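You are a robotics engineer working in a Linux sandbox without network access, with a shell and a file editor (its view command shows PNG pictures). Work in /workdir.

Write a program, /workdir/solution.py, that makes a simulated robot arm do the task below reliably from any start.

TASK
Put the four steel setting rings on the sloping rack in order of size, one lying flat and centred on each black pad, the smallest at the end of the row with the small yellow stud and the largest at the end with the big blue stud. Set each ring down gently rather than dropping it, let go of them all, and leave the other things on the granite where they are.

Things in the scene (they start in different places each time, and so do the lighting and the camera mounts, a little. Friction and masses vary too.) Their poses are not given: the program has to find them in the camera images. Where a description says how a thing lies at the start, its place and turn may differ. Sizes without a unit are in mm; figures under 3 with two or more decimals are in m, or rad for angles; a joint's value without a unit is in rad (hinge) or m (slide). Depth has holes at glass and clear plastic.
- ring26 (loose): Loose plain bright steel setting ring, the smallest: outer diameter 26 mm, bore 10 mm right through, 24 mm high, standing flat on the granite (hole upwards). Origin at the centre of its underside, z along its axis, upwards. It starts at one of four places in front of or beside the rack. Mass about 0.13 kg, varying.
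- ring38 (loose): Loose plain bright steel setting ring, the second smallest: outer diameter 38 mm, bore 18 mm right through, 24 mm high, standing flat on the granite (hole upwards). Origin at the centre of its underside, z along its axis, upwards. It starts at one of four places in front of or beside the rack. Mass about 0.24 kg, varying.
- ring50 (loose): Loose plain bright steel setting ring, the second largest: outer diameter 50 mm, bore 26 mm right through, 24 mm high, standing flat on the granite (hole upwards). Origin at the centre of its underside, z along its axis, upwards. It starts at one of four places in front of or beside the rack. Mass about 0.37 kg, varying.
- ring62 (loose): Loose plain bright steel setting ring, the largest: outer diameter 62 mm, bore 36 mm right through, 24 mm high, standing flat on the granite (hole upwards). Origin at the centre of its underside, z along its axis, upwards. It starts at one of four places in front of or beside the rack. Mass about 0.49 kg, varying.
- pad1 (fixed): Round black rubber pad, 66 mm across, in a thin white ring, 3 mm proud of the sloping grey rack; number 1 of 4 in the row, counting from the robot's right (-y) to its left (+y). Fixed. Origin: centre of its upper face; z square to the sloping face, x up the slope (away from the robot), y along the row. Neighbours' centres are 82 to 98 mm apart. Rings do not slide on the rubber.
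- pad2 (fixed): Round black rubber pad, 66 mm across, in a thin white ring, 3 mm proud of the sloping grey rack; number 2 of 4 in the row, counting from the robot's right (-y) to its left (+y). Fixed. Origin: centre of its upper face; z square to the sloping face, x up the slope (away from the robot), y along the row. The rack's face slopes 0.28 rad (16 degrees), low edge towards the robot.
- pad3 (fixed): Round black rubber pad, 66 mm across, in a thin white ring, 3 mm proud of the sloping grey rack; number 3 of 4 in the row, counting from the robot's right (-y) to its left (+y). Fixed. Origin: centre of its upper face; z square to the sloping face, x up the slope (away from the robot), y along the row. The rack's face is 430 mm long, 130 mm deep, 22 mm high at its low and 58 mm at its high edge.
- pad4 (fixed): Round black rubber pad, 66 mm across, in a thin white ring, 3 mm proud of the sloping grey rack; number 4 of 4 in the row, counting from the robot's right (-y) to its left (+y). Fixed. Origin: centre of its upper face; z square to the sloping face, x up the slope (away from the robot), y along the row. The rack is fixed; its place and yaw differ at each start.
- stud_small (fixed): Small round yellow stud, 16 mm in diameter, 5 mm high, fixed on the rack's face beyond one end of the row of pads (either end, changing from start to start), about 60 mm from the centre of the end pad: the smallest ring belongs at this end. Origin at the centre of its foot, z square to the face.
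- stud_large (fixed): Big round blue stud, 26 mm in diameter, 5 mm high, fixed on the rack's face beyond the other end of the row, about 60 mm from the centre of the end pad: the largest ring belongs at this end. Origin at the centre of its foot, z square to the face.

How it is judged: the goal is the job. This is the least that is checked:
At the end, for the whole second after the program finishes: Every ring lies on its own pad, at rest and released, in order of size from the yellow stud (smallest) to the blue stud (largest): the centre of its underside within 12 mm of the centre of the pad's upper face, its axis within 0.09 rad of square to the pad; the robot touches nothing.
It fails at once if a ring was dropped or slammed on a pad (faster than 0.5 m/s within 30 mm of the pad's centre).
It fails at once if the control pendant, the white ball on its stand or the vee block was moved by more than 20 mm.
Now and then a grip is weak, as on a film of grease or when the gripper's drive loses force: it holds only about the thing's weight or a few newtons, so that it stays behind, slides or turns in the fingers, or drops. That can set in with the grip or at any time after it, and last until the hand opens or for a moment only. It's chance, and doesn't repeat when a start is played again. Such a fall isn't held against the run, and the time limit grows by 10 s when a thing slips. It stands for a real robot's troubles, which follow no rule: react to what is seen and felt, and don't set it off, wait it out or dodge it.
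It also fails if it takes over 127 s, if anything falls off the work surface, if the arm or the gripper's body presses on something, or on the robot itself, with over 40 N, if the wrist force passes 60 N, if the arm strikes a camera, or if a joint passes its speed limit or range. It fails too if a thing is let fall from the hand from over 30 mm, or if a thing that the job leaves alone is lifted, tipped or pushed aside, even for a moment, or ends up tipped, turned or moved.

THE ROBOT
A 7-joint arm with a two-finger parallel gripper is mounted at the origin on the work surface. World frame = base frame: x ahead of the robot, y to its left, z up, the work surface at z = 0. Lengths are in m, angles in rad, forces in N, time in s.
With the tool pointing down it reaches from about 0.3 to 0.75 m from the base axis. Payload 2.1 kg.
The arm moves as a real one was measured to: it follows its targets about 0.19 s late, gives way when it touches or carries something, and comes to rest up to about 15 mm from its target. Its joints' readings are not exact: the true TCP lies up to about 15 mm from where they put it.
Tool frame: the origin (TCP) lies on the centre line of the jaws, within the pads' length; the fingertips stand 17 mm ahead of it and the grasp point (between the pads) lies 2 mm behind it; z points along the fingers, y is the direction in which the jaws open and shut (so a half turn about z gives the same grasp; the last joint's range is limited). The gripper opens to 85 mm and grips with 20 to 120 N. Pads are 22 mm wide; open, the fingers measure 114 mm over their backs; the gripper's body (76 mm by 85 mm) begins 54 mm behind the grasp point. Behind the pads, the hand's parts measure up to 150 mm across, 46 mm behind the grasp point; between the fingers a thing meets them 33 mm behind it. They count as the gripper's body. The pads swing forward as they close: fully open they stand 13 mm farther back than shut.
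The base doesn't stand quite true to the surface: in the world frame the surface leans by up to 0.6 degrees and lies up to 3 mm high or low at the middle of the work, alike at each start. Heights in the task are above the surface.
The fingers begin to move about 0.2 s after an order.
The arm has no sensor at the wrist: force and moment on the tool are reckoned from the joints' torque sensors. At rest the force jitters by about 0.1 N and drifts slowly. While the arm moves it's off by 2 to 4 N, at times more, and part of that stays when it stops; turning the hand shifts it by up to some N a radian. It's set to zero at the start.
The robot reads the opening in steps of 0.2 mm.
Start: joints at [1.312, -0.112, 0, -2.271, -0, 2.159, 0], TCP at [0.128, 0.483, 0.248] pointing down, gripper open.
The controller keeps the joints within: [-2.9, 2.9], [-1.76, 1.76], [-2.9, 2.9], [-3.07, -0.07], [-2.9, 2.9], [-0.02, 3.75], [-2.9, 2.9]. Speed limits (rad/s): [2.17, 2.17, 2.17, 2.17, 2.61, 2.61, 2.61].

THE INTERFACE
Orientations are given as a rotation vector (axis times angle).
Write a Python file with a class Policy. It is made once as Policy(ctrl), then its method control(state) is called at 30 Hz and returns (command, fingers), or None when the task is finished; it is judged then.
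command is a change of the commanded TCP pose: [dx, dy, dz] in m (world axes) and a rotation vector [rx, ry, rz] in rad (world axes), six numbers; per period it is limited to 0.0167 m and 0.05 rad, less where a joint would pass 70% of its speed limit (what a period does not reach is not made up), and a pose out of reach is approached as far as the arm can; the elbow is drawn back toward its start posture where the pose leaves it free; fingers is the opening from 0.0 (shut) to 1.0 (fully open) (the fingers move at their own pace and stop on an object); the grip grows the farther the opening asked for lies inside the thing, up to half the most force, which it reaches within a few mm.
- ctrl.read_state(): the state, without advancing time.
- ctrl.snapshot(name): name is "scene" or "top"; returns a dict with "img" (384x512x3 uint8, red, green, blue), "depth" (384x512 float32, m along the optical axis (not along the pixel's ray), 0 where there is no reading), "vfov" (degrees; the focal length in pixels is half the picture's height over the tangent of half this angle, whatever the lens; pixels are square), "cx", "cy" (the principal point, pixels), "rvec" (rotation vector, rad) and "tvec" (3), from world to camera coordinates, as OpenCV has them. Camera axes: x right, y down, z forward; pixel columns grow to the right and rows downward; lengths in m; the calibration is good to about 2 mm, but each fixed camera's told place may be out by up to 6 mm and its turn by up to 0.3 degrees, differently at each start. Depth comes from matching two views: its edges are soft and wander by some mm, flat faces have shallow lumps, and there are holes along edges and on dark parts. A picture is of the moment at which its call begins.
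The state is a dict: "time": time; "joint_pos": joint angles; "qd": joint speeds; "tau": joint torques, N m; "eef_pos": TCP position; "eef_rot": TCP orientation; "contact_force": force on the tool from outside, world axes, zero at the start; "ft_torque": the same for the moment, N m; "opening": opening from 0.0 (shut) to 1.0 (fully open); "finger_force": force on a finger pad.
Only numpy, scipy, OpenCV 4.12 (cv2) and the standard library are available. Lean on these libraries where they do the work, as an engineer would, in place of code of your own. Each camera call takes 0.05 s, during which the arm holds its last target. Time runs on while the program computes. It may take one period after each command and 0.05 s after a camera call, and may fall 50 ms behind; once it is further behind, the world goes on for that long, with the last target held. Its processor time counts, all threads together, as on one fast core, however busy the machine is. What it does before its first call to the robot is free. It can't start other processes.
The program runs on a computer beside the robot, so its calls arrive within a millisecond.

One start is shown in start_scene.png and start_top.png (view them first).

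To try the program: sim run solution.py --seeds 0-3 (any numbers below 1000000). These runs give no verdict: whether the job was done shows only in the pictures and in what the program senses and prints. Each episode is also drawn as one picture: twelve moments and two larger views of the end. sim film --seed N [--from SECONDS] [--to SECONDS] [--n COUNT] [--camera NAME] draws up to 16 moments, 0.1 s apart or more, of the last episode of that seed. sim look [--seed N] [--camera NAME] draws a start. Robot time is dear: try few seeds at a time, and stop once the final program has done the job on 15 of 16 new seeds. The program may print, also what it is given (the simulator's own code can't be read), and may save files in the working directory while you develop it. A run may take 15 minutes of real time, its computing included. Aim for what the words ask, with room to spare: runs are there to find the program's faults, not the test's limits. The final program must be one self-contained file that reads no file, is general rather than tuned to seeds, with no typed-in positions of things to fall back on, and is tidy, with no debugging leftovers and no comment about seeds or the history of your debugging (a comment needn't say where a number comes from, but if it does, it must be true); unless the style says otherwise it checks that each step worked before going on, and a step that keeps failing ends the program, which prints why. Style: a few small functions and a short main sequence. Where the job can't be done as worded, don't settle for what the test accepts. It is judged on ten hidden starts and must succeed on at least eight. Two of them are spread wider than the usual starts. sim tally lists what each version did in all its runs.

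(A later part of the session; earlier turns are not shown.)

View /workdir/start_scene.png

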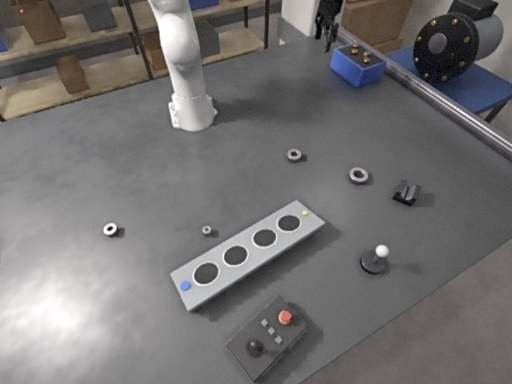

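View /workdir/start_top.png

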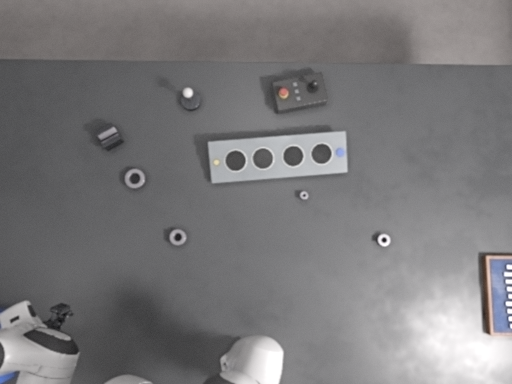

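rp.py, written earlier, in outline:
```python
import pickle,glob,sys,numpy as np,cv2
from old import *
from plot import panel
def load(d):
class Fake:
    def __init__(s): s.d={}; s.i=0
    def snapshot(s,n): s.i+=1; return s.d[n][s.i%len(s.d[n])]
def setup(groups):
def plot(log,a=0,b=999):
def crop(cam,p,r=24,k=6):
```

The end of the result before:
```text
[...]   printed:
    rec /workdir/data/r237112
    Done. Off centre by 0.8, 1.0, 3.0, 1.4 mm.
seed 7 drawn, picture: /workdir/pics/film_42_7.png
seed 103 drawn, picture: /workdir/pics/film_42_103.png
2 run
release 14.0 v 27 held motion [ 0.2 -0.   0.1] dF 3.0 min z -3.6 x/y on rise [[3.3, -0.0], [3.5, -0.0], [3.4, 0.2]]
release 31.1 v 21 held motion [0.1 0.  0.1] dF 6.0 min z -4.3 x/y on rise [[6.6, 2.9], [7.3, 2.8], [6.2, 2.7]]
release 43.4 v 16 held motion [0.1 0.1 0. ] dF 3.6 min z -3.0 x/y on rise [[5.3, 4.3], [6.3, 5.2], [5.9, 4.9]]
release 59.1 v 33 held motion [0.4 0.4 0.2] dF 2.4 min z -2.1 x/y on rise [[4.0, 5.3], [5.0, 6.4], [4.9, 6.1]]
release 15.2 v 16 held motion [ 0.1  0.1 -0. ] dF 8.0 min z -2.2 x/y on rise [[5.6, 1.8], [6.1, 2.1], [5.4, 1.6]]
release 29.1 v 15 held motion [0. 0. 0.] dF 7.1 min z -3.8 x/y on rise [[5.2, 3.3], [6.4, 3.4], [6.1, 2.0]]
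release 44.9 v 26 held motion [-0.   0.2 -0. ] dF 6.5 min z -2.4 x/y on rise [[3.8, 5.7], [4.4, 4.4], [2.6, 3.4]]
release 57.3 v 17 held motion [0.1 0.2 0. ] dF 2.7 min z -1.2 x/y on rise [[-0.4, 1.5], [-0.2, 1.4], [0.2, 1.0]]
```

```bash
cd /workdir; cat > sweep_tail.py <<'E'

def job(ctrl, arm):
    scene, top = Camera(ctrl, "scene"), Camera(ctrl, "top")
    pads = survey_rack(scene, top); o=[]
    for d in BORES:
        r=find_ring([scene,top],resting_places(pads),d); s=match_ring([scene,top],r,d,(.003,.003),FINE)[0]
        r=scene.facing(r); g=choose_grasp(top,r,d)
        x,y,z=local(r,top.points); q=np.hypot(x,y); ob=top.points[(q>d/2+.007)&(q<.11)&(z>.01)&(z<.15)]
        o.append('%.2f (%.2f,%.2f,%.0f) c%.0f'%(s,*r.origin[:2],1000*r.origin[2],1000*clearance(raised(g,-ring_reach(d)),d+.02,ob)))
    P=np.array([p.origin for p in pads.values()])
    print('rack %.2f %.2f z%.0f gaps'%(*P.mean(0)[:2],1000*P[:,2].mean()),np.round(1000*np.linalg.norm(np.diff(P,axis=0),axis=1)),' | '.join(o))
    return; yield
E
cat solution.py sweep_tail.py > dev.py; sim run dev.py --seeds 200-219 | grep -v "peaks\|printed\|drawn" | paste - - | sed 's/: ran ([^)]*)//'
```

```text
seed 200	    rack 0.65 -0.04 z43 gaps [88. 95. 86.] 0.88 (0.46,0.02,0) c20 | 0.89 (0.54,-0.40,0) c20 | 0.83 (0.42,0.35,0) c20 | 0.86 (0.48,-0.12,0) c20
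seed 201	    rack 0.68 -0.03 z43 gaps [93. 82. 92.] 0.78 (0.42,-0.19,0) c20 | 0.76 (0.52,-0.43,0) c20 | 0.86 (0.37,0.44,0) c20 | 0.87 (0.45,0.01,0) c20
seed 202	    rack 0.56 -0.01 z43 gaps [94. 85. 90.] 0.85 (0.47,-0.12,0) c20 | 0.66 (0.56,0.37,0) c20 | 0.81 (0.39,0.23,0) c20 | 0.88 (0.43,-0.34,0) c20
seed 203	    rack 0.66 -0.12 z43 gaps [90. 89. 84.] 0.86 (0.55,-0.13,0) c20 | 0.83 (0.51,0.24,0) c20 | 0.86 (0.42,0.10,0) c20 | 0.89 (0.55,-0.41,0) c20
seed 204	    rack 0.58 -0.07 z43 gaps [95. 85. 90.] 0.87 (0.45,-0.31,0) c20 | 0.88 (0.44,-0.03,0) c20 | 0.83 (0.49,0.50,0) c20 | 0.89 (0.44,0.12,0) c20
seed 205	    rack 0.66 -0.09 z43 gaps [97. 89. 85.] 0.86 (0.55,-0.15,0) c20 | 0.86 (0.46,0.02,0) c20 | 0.88 (0.38,-0.36,0) c20 | 0.88 (0.41,0.41,0) c20
seed 206	    rack 0.67 -0.06 z43 gaps [97. 84. 94.] 0.83 (0.46,-0.16,0) c20 | 0.86 (0.47,0.33,0) c20 | 0.91 (0.57,-0.41,0) c20 | 0.90 (0.54,0.07,0) c20
seed 207	    rack 0.59 -0.08 z43 gaps [95. 86. 91.] 0.85 (0.43,-0.32,0) c20 | 0.85 (0.59,0.40,0) c20 | 0.88 (0.50,0.21,0) c20 | 0.90 (0.42,0.03,0) c20
seed 208	    rack 0.56 0.09 z43 gaps [85. 90. 89.] 0.84 (0.45,-0.23,0) c20 | 0.85 (0.41,-0.11,0) c20 | 0.87 (0.41,0.14,0) c20 | 0.86 (0.53,0.45,0) c20
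seed 209	    rack 0.57 0.11 z43 gaps [87. 90. 88.] 0.90 (0.53,-0.22,0) c20 | 0.89 (0.44,0.06,0) c20 | 0.88 (0.40,-0.13,0) c20 | 0.86 (0.50,0.38,0) c20
seed 210	    rack 0.58 0.07 z42 gaps [90. 92. 86.] 0.79 (0.41,0.24,0) c20 | 0.86 (0.45,-0.09,0) c20 | 0.84 (0.42,-0.26,0) c20 | 0.86 (0.42,0.05,0) c20
seed 211	    rack 0.65 0.03 z43 gaps [87. 90. 92.] 0.83 (0.42,-0.14,0) c20 | 0.88 (0.45,-0.03,0) c20 | 0.84 (0.48,0.42,0) c20 | 0.92 (0.61,-0.29,0) c20
seed 212	    rack 0.57 -0.03 z43 gaps [94. 89. 91.] 0.86 (0.56,-0.40,0) c20 | 0.86 (0.36,-0.23,0) c20 | 0.83 (0.44,0.09,0) c20 | 0.84 (0.49,0.36,0) c20
seed 213	    rack 0.57 0.01 z43 gaps [83. 92. 90.] 0.83 (0.39,-0.44,0) c20 | 0.83 (0.40,0.16,0) c20 | 0.86 (0.48,0.28,0) c20 | 0.87 (0.42,-0.21,0) c20
seed 214	    rack 0.61 -0.01 z43 gaps [89. 90. 87.] 0.73 (0.58,-0.42,0) c20 | 0.79 (0.46,0.37,0) c20 | 0.86 (0.44,-0.12,0) c20 | 0.87 (0.43,0.02,0) c20
seed 215	    rack 0.55 -0.08 z43 gaps [92. 92. 85.] 0.84 (0.58,-0.37,0) c20 | 0.80 (0.57,0.43,0) c20 | 0.88 (0.55,0.22,0) c20 | 0.90 (0.42,-0.16,0) c20
seed 216	    rack 0.68 0.01 z43 gaps [83. 94. 89.] 0.83 (0.48,-0.34,0) c20 | 0.90 (0.56,-0.12,0) c20 | 0.83 (0.55,0.31,0) c20 | 0.90 (0.44,0.01,0) c20
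seed 217	    rack 0.62 -0.04 z43 gaps [83. 96. 90.] 0.83 (0.42,0.43,0) c20 | 0.86 (0.50,-0.07,0) c20 | 0.86 (0.45,0.10,0) c20 | 0.86 (0.47,-0.35,0) c20
seed 218	    rack 0.62 -0.06 z43 gaps [92. 93. 89.] 0.81 (0.44,0.14,0) c20 | 0.87 (0.46,-0.34,0) c20 | 0.88 (0.38,-0.22,0) c20 | 0.81 (0.57,0.38,0) c20
seed 219	    rack 0.62 0.08 z43 gaps [86. 95. 84.] 0.80 (0.50,0.05,0) c20 | 0.83 (0.44,0.00,0) c20 | 0.84 (0.40,0.44,0) c20 | 0.86 (0.55,-0.32,0) c20
20 run
```

```bash
cd /workdir; md5sum solution.py; awk 'length>120' solution.py; sim run solution.py --seeds 300-303 | tee f1.txt; sim run solution.py --seeds 304-307 | tee f2.txt
```

```text
f7f944fd2871da856ff9271b7472aff3  solution.py
seed 300: ran (68.62 s, 2.22 s of it while the program computed)
  peaks (forces smoothed over 0.04 s; joint_speed as a share of its limit): {'wrist_N': 7.66, 'joint_speed': 0.44}
  printed:
    Done. Off centre by 0.4, 1.0, 3.0, 2.3 mm.
seed 301: ran (66.02 s, 2.25 s of it while the program computed)
  peaks (forces smoothed over 0.04 s; joint_speed as a share of its limit): {'wrist_N': 9.69, 'joint_speed': 0.4}
  printed:
    Done. Off centre by 2.8, 2.8, 0.9, 3.1 mm.
seed 302: ran (67.69 s, 2.26 s of it while the program computed)
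  peaks (forces smoothed over 0.04 s; joint_speed as a share of its limit): {'wrist_N': 8.57, 'joint_speed': 0.41}
  printed:
    Done. Off centre by 1.4, 1.1, 0.5, 2.1 mm.
seed 303: ran (74.27 s, 2.0 s of it while the program computed)
  peaks (forces smoothed over 0.04 s; joint_speed as a share of its limit): {'wrist_N': 7.17, 'joint_speed': 0.42}
  printed:
    Weak grip on the 26 mm ring, at 9 s: setting it down.
    Done. Off centre by 0.6, 0.4, 3.2, 1.8 mm.
seed 300 drawn, picture: /workdir/pics/film_66_300.png
seed 301 drawn, picture: /workdir/pics/film_66_301.png
seed 302 drawn, picture: /workdir/pics/film_66_302.png
seed 303 drawn, picture: /workdir/pics/film_66_303.png
4 run
seed 304: ran (72.46 s, 2.16 s of it while the program computed)
  peaks (forces smoothed over 0.04 s; joint_speed as a share of its limit): {'wrist_N': 6.57, 'joint_speed': 0.47}
  printed:
    Weak grip on the 26 mm ring, at 51 s: setting it down.
    Done. Off centre by 2.4, 1.3, 1.8, 1.5 mm.
seed 305: ran (68.95 s, 4.8 s of it while the program computed)
  peaks (forces smoothed over 0.04 s; joint_speed as a share of its limit): {'wrist_N': 7.31, 'joint_speed': 0.41}
  printed:
    Weak grip on the 38 mm ring, at 9 s: setting it down.
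    Fault with the 26 mm ring, at 55 s: it is not seen lying with its hole upwards.
    Fault with the 26 mm ring, at 59 s: it is not seen lying with its hole upwards.
    Fault with the 26 mm ring, at 62 s: it is not seen lying with its hole upwards.
    Fault with the 26 mm ring, at 64 s: it is not seen lying with its hole upwards.
    Giving up: the 26 mm ring, at 67 s: it is not on its pad after 4 attempts.
seed 306: ran (72.18 s, 1.88 s of it while the program computed)
  peaks (forces smoothed over 0.04 s; joint_speed as a share of its limit): {'wrist_N': 8.18, 'joint_speed': 0.5}
  printed:
    Weak grip on the 62 mm ring, at 52 s: setting it down.
    Done. Off centre by 1.8, 1.0, 1.4, 1.7 mm.
seed 307: ran (75.97 s, 2.23 s of it while the program computed)
  peaks (forces smoothed over 0.04 s; joint_speed as a share of its limit): {'wrist_N': 8.6, 'joint_speed': 0.42}
  printed:
    Weak grip on the 50 mm ring, at 38 s: setting it down.
    Done. Off centre by 0.7, 0.5, 0.6, 1.0 mm.
seed 304 drawn, picture: /workdir/pics/film_70_304.png
seed 305 drawn, picture: /workdir/pics/film_70_305.png
seed 306 drawn, picture: /workdir/pics/film_70_306.png
seed 307 drawn, picture: /workdir/pics/film_70_307.png
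4 run
```

View /workdir/pics/film_70_305.png

```bash
cd /workdir; cat > look_tail.py <<'E'

def job(ctrl, arm):
    Camera(ctrl, "scene"), Camera(ctrl, "top")
    yield from arm.wait(.1)
E
cat solution.py look_tail.py rec_tail.py > dev.py; sim run dev.py --seeds 305,202,214 | grep "rec\|seed.*ran"
```

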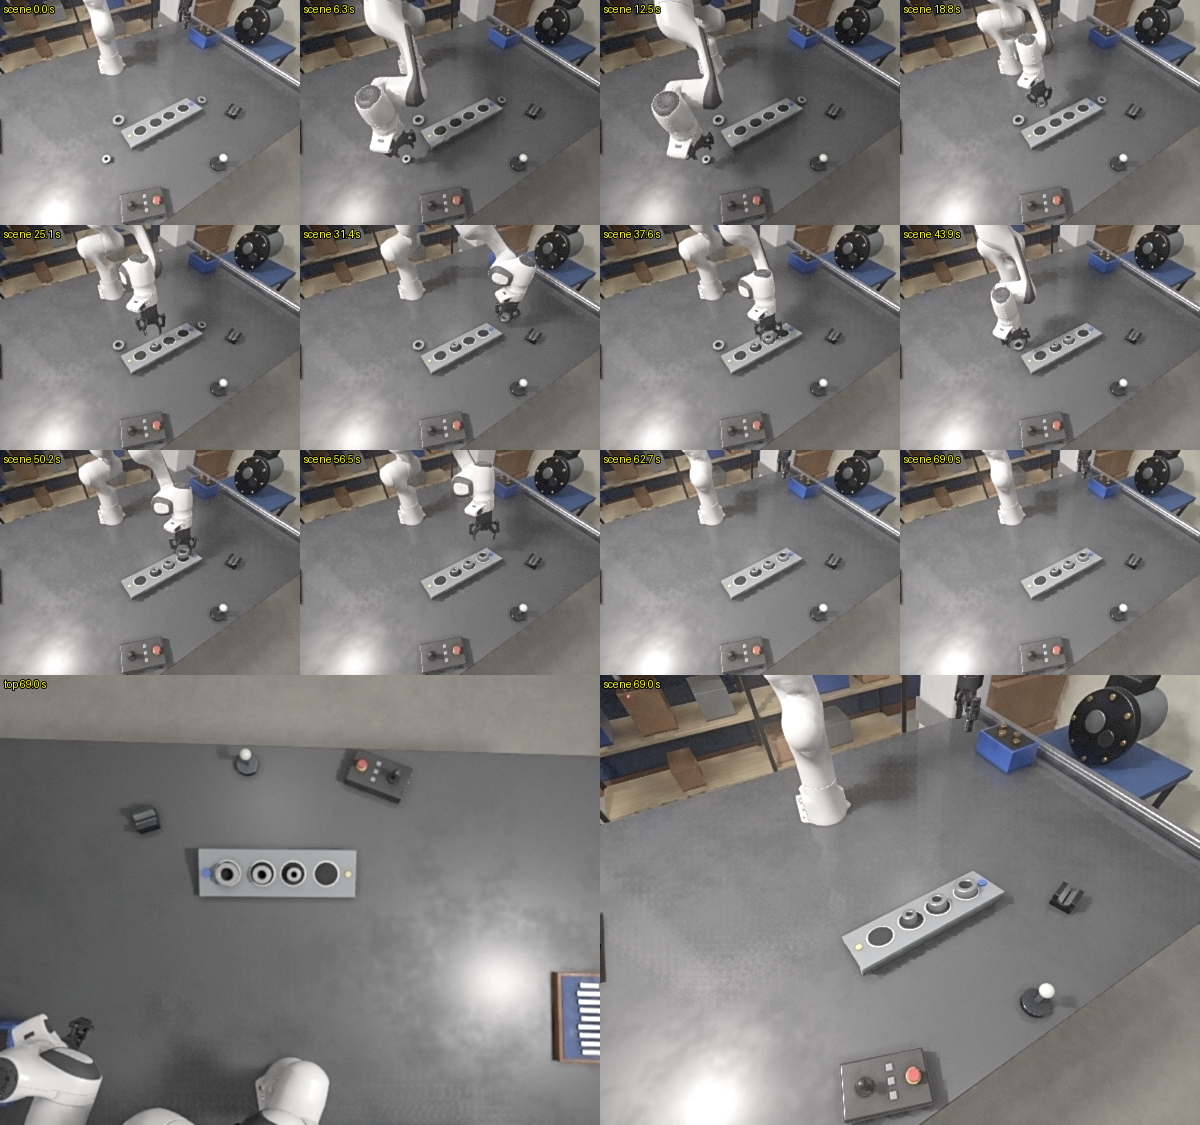

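```text
seed 305: ran (1.8 s)
    rec /workdir/data/r265515
seed 202: ran (1.8 s)
    rec /workdir/data/r256478
seed 214: ran (1.8 s)
    rec /workdir/data/r249653
```

```bash
cd /workdir; cat > t22.py <<'E'
from rp import *
log,G=load(sys.argv[1]); c,sc,top,pads=setup(G); out=[]
for k in(sc,top):
    z=k.points[...,2]; out.append(np.hstack([k.colour[...,::-1].astype(np.uint8),cv2.applyColorMap(np.clip((z+.01)/.07*255,0,255).astype(np.uint8),cv2.COLORMAP_TURBO)]))
cv2.imwrite('pics/d.png',cv2.resize(np.vstack(out),None,fx=1.9,fy=1.9,interpolation=cv2.INTER_CUBIC))
for d in BORES:
    s,r=match_ring([sc,top],Frame(WORK_CENTRE,np.eye(3)),d,WORK_HALF,COARSE); print(d,s,r.origin)
E
python3 t22.py r265515
```

View /workdir/pics/d.png

```text
0.026 0.43177050340633993 [0.514 0.256 0.   ]
0.038 0.8316904940377061 [ 0.612 -0.28   0.   ]
0.05 0.8142194924254411 [0.558 0.336 0.   ]
0.062 0.8737509599326492 [ 0.442 -0.144  0.   ]
```

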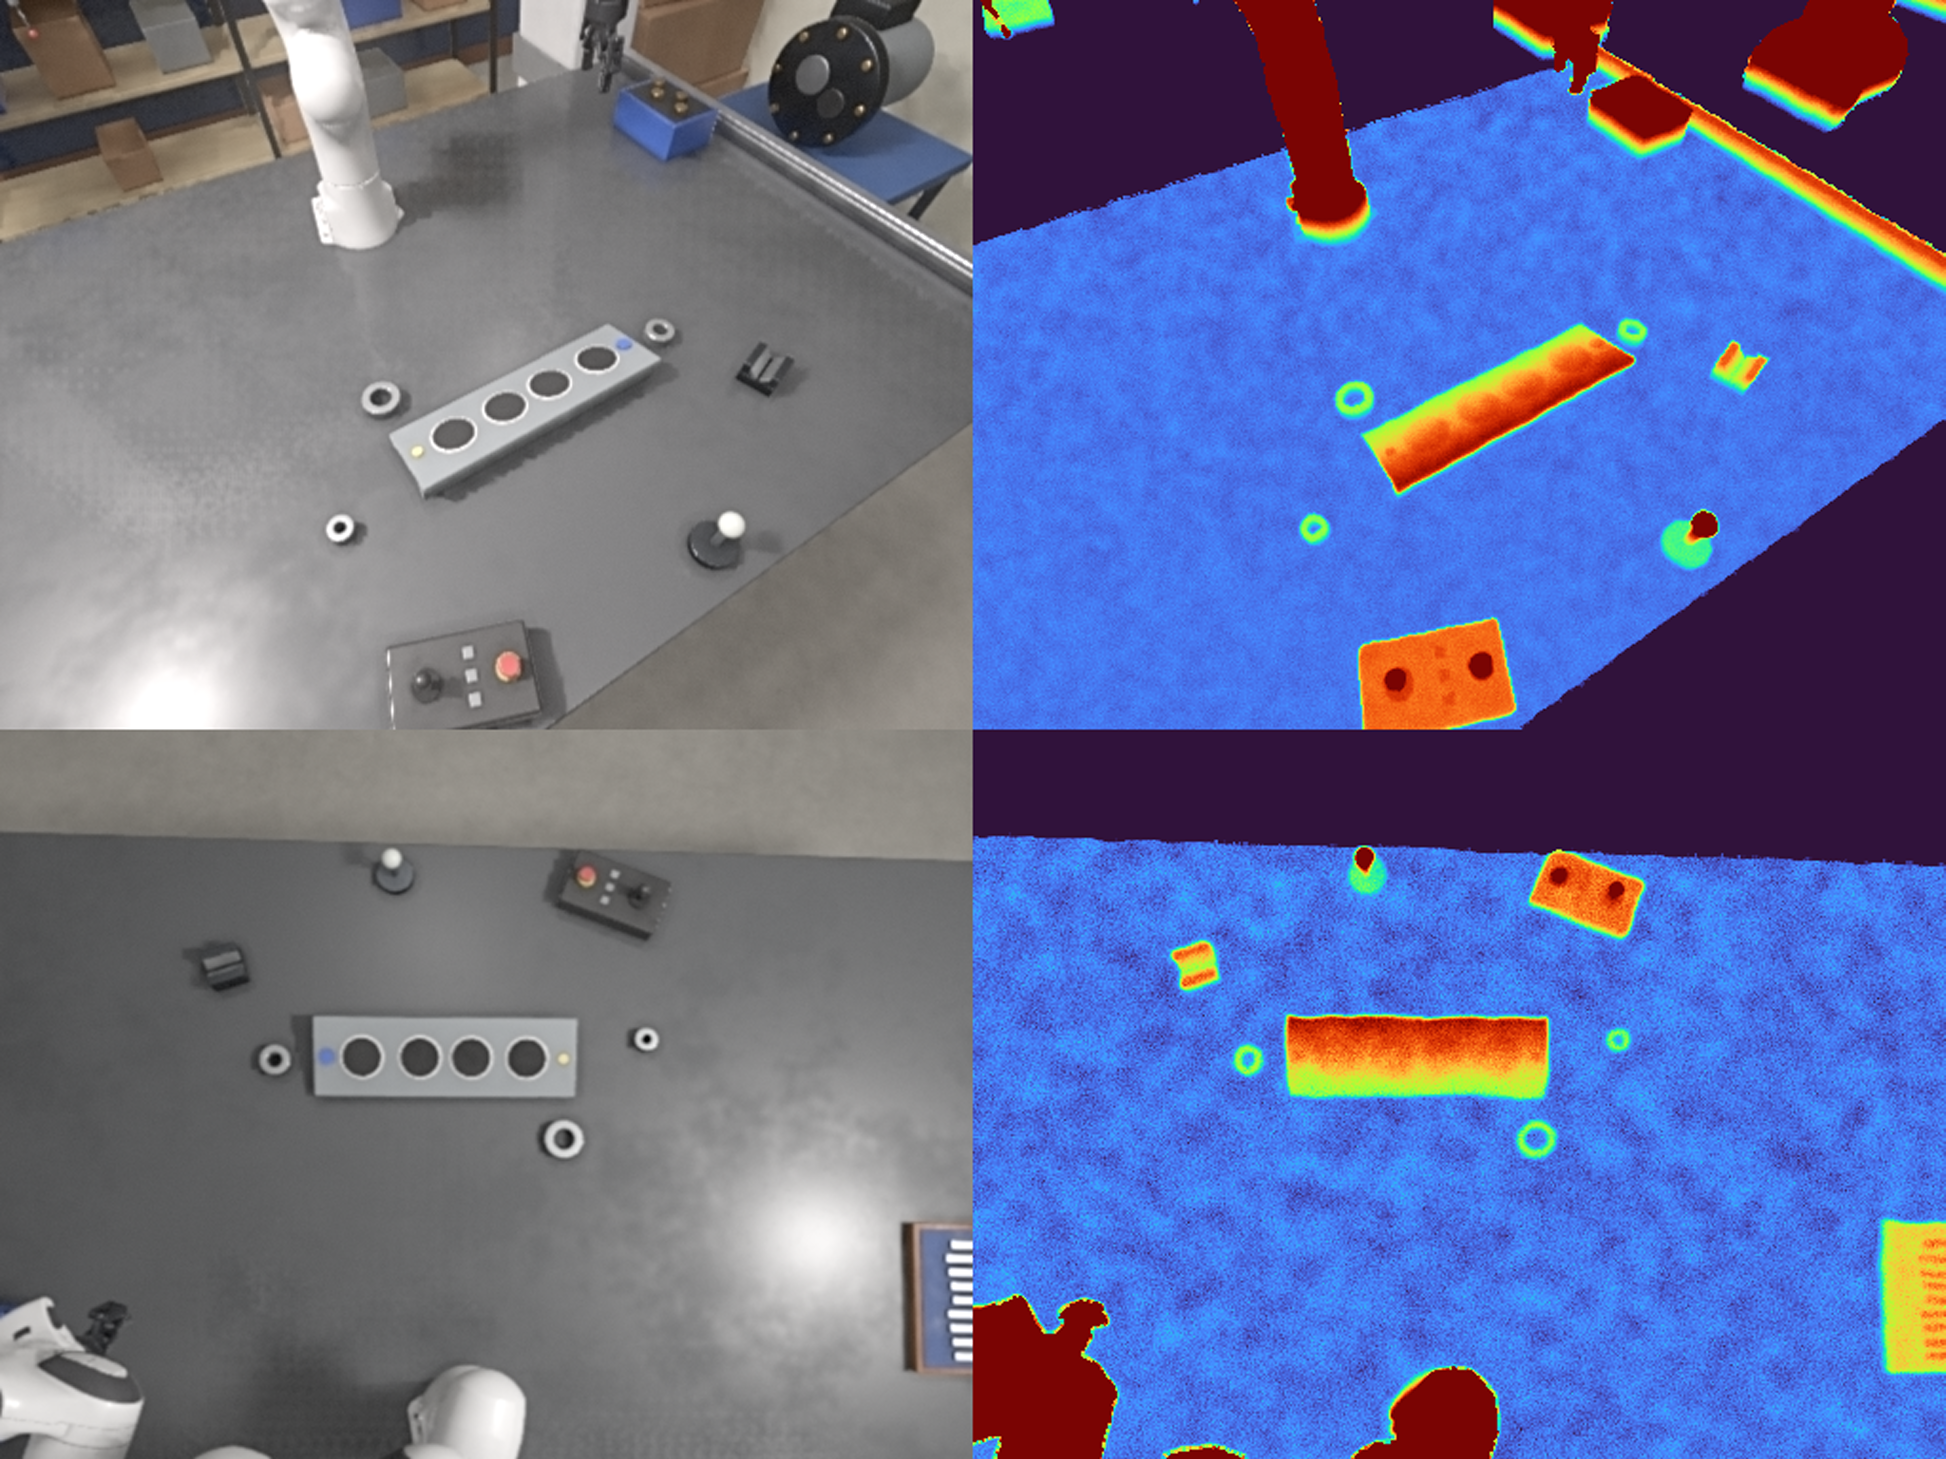

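```bash
cd /workdir; sim film --seed 305 --from 0 --to 1.5 --n 4 --camera scene; sim look --seed 305; sim look --seed 305 --camera side 2>&1 | tail -2; cat > t23.py <<'E'
from rp import *
log,G=load('r265515'); c,sc,top,pads=setup(G); out=[]
mid=np.mean([p.origin for p in pads.values()],0)
for k in(sc,top):
    q=local(k.pose,mid); u,v=(q[:2]/q[2]*k.focal+k.centre).round().astype(int)
    im=(np.clip(k.colour[v-55:v+55,u-85:u+85,::-1]/200,0,1)**.7*255).astype(np.uint8)
    z=k.points[v-55:v+55,u-85:u+85,2]
    out.append(np.hstack([im,cv2.applyColorMap(np.clip((z+.005)/.07*255,0,255).astype(np.uint8),cv2.COLORMAP_TURBO)]))
cv2.imwrite('pics/d.png',cv2.resize(np.vstack(out),None,fx=5.5,fy=5.5,interpolation=cv2.INTER_CUBIC))
P=sc.points.reshape(-1,3); L=local(Frame(mid*[1,1,0],frame_at(mid,UP,-pads[.026].axes[:,2]).axes),P); L=L[(abs(L[:,1])<.19)&(abs(L[:,0])<.1)]
m=(L[:,2]<.005)&(L[:,0]>0); print('granite seen behind the high edge from x =',mm(np.percentile(L[m,0],1)),'mm (edge at 62)')
E
python3 t23.py
```

View /workdir/pics/d.png

```text
picture: /workdir/pics/part_0_305.png
picture: /workdir/pics/look_1.png
refused: cameras: scene, top
granite seen behind the high edge from x = 52.6 mm (edge at 62)
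```

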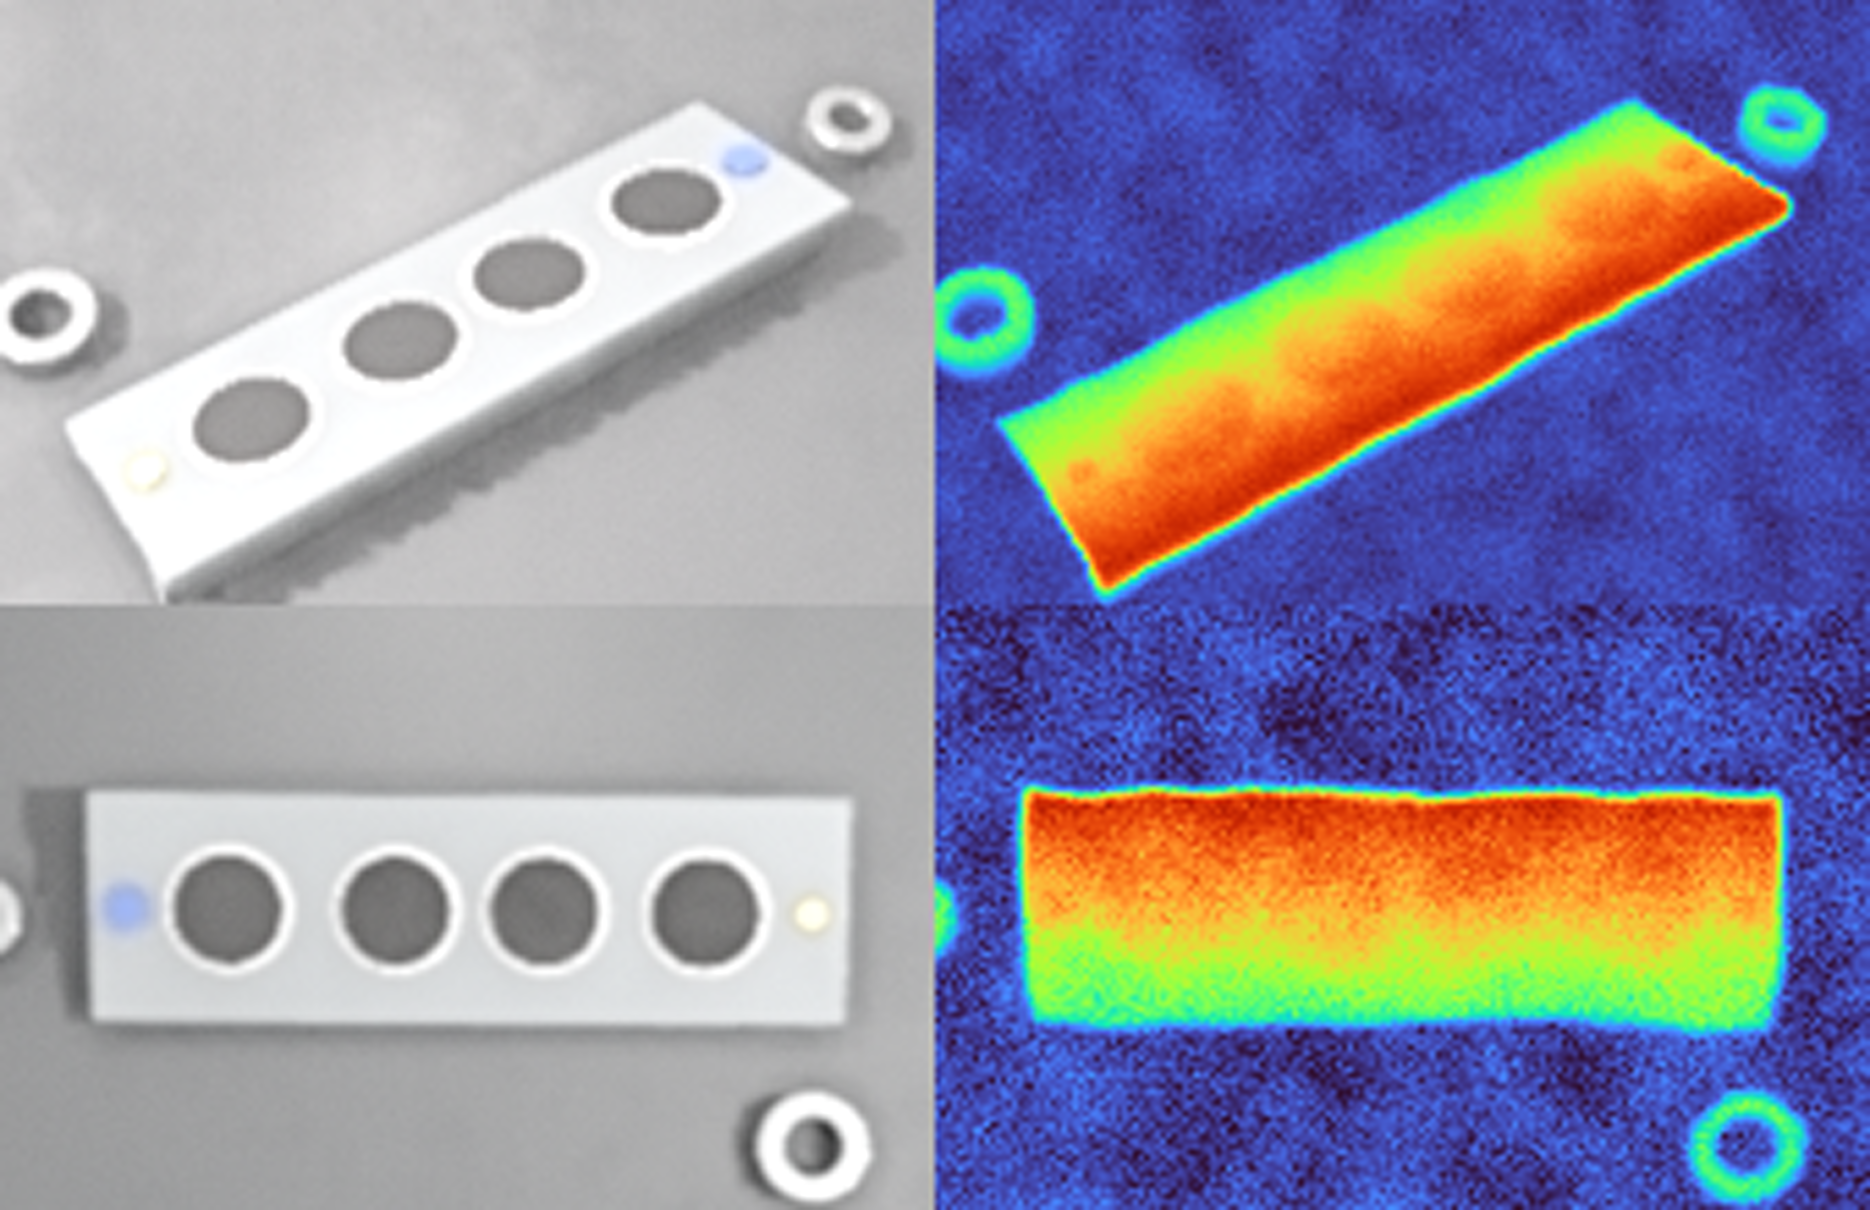

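```bash
cd /workdir; sim run solution.py --seeds 308-311 | tee f3.txt; sim run solution.py --seeds 312-315 | tee f4.txt; md5sum solution.py
```

```text
seed 308: ran (67.84 s, 2.31 s of it while the program computed)
  peaks (forces smoothed over 0.04 s; joint_speed as a share of its limit): {'wrist_N': 7.01, 'joint_speed': 0.42}
  printed:
    Done. Off centre by 0.8, 0.8, 0.6, 0.5 mm.
seed 309: ran (63.72 s, 2.32 s of it while the program computed)
  peaks (forces smoothed over 0.04 s; joint_speed as a share of its limit): {'wrist_N': 6.43, 'joint_speed': 0.41}
  printed:
    Done. Off centre by 0.5, 1.2, 1.3, 1.6 mm.
seed 310: ran (67.32 s, 2.25 s of it while the program computed)
  peaks (forces smoothed over 0.04 s; joint_speed as a share of its limit): {'wrist_N': 6.64, 'joint_speed': 0.43}
  printed:
    Done. Off centre by 1.6, 1.5, 1.7, 0.1 mm.
seed 311: ran (68.88 s, 2.61 s of it while the program computed)
  peaks (forces smoothed over 0.04 s; joint_speed as a share of its limit): {'wrist_N': 8.21, 'joint_speed': 0.42}
  printed:
    Done. Off centre by 2.3, 1.6, 1.6, 1.0 mm.
seed 308 drawn, picture: /workdir/pics/film_77_308.png
seed 309 drawn, picture: /workdir/pics/film_77_309.png
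seed 310 drawn, picture: /workdir/pics/film_77_310.png
seed 311 drawn, picture: /workdir/pics/film_77_311.png
4 run
seed 312: ran (69.43 s, 2.23 s of it while the program computed)
  peaks (forces smoothed over 0.04 s; joint_speed as a share of its limit): {'wrist_N': 7.55, 'joint_speed': 0.52}
  printed:
    Done. Off centre by 0.7, 1.4, 1.1, 0.7 mm.
seed 313: ran (67.71 s, 2.14 s of it while the program computed)
  peaks (forces smoothed over 0.04 s; joint_speed as a share of its limit): {'wrist_N': 6.85, 'joint_speed': 0.42}
  printed:
    Done. Off centre by 1.0, 1.3, 2.8, 2.5 mm.
seed 314: ran (72.7 s, 2.0 s of it while the program computed)
  peaks (forces smoothed over 0.04 s; joint_speed as a share of its limit): {'wrist_N': 7.47, 'joint_speed': 0.53}
  printed:
    Weak grip on the 38 mm ring, at 22 s: setting it down.
    Done. Off centre by 0.8, 1.4, 1.3, 1.5 mm.
seed 315: ran (66.53 s, 2.2 s of it while the program computed)
  peaks (forces smoothed over 0.04 s; joint_speed as a share of its limit): {'wrist_N': 6.34, 'joint_speed': 0.42}
  printed:
    Done. Off centre by 1.6, 1.0, 1.6, 0.2 mm.
seed 312 drawn, picture: /workdir/pics/film_81_312.png
seed 313 drawn, picture: /workdir/pics/film_81_313.png
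seed 314 drawn, picture: /workdir/pics/film_81_314.png
seed 315 drawn, picture: /workdir/pics/film_81_315.png
4 run
f7f944fd2871da856ff9271b7472aff3  solution.py
```

```bash
cd /workdir; python3 - <<'E'
import cv2,glob,numpy as np
T=[]
for s in range(300,316):
    im=cv2.imread(sorted(glob.glob('pics/film_*_%d.png'%s))[-1])
    top=cv2.resize(im[715:965,80:520],(470,267),interpolation=cv2.INTER_CUBIC); cv2.putText(top,str(s),(4,260),0,.6,(0,255,255),2)
    a=cv2.resize(im[40:225,65:300],(235,185)); b=cv2.resize(im[490:675,965:1200],(235,185))
    T.append(np.vstack([top,np.hstack([a,b])]))
cv2.imwrite('pics/d.png',np.vstack([np.hstack(T[i:i+4]) for i in range(0,16,4)]))
E
sim tally | tail -30
```

View /workdir/pics/d.png

```text
versions 1-10: 28 runs
version 11, dev11.py: 1 runs, on seeds 11; peak wrist force 14 N, highest fall 9 mm, largest shift of a thing to be left alone 0 mm
version 12, dev6.py: 1 runs, on seeds 6; peak wrist force 9 N, highest fall 4 mm, largest shift of a thing to be left alone 0 mm
version 13, devA.py: 1 runs, on seeds 6; peak wrist force 14 N, highest fall 6 mm, largest shift of a thing to be left alone 0 mm
version 14, devB.py: 1 runs, on seeds 11; peak wrist force 14 N, highest fall 0 mm, largest shift of a thing to be left alone 0 mm
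version 15, devA.py: 1 runs, on seeds 6; peak wrist force 14 N, highest fall 2 mm, largest shift of a thing to be left alone 0 mm
version 16, devB.py: 1 runs, on seeds 11; peak wrist force 13 N, highest fall 0 mm, largest shift of a thing to be left alone 0 mm
version 17, solution.py: 4 runs, on seeds 100-103; peak wrist force 9 N, highest fall 0 mm, largest shift of a thing to be left alone 0 mm
version 18, dev.py: 2 runs, on seeds 100,103; peak wrist force 9 N, highest fall 0 mm, largest shift of a thing to be left alone 0 mm
version 19, dev.py: 2 runs, on seeds 7,103; peak wrist force 8 N, highest fall 0 mm, largest shift of a thing to be left alone 0 mm
version 20, dev.py: 20 runs, on seeds 200-219; peak wrist force 0 N, highest fall 0 mm, largest shift of a thing to be left alone 0 mm
version 21, solution.py as it stands: 16 runs, on seeds 300-315; peak wrist force 10 N, highest fall 0 mm, largest shift of a thing to be left alone 0 mm
version 22, dev.py: 3 runs, on seeds 202,214,305; peak wrist force 0 N, highest fall 0 mm, largest shift of a thing to be left alone 0 mm
```

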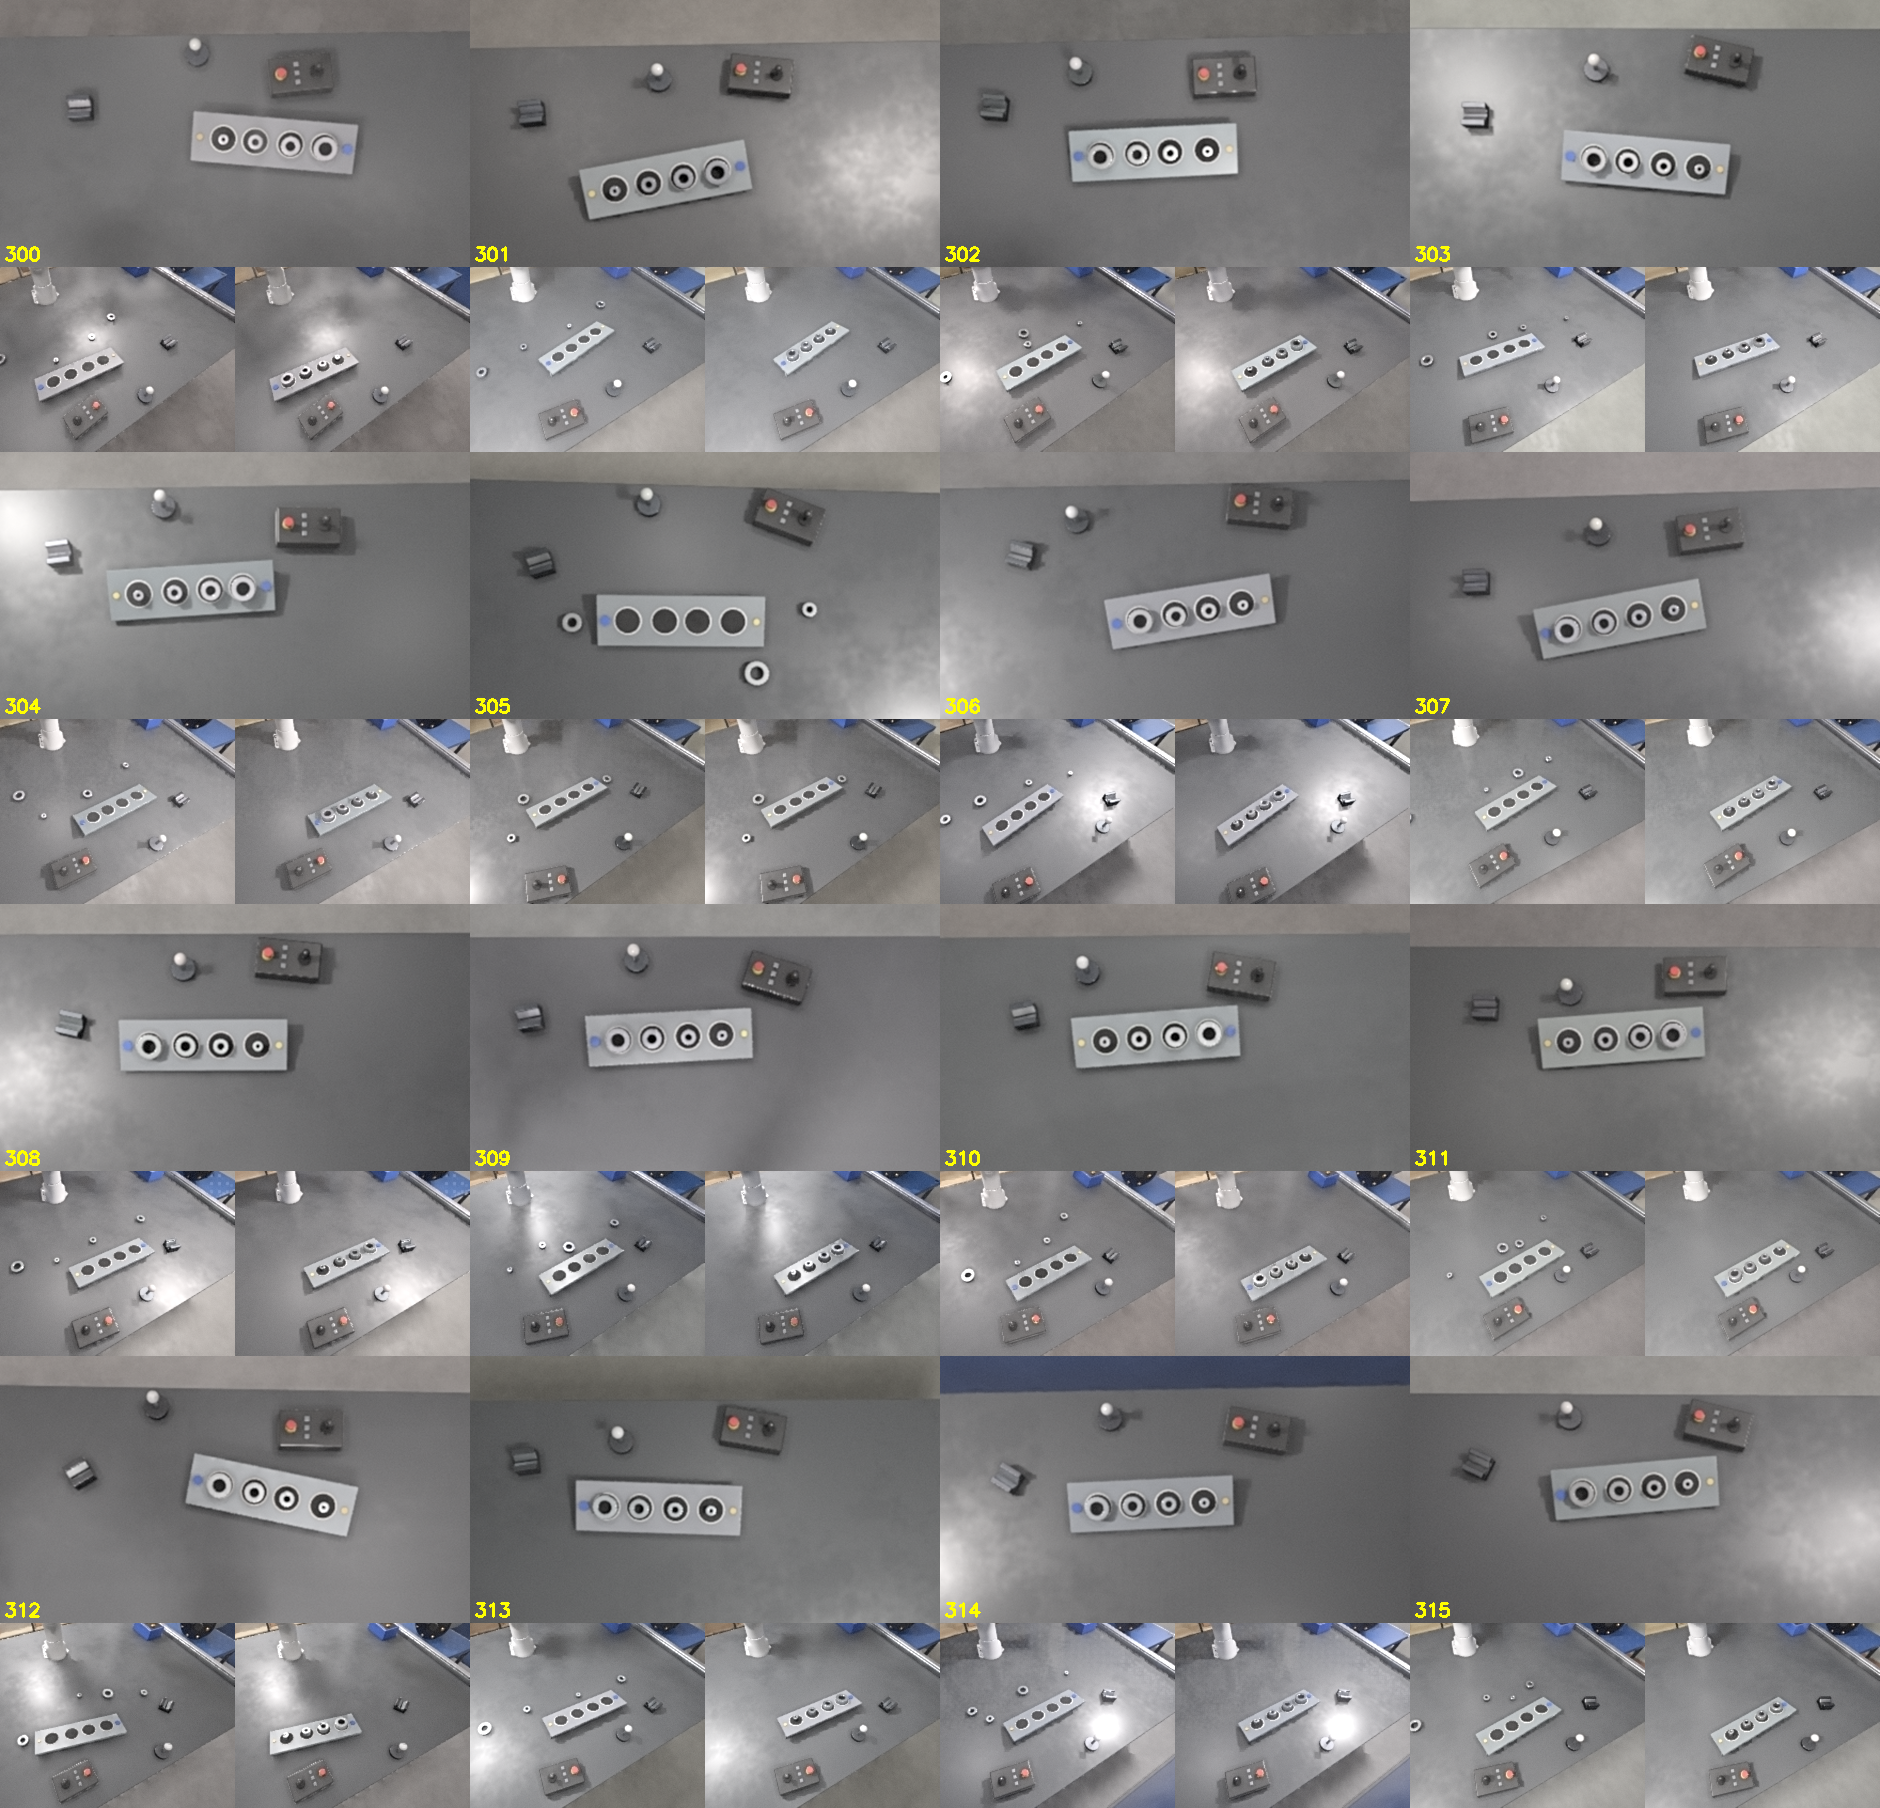

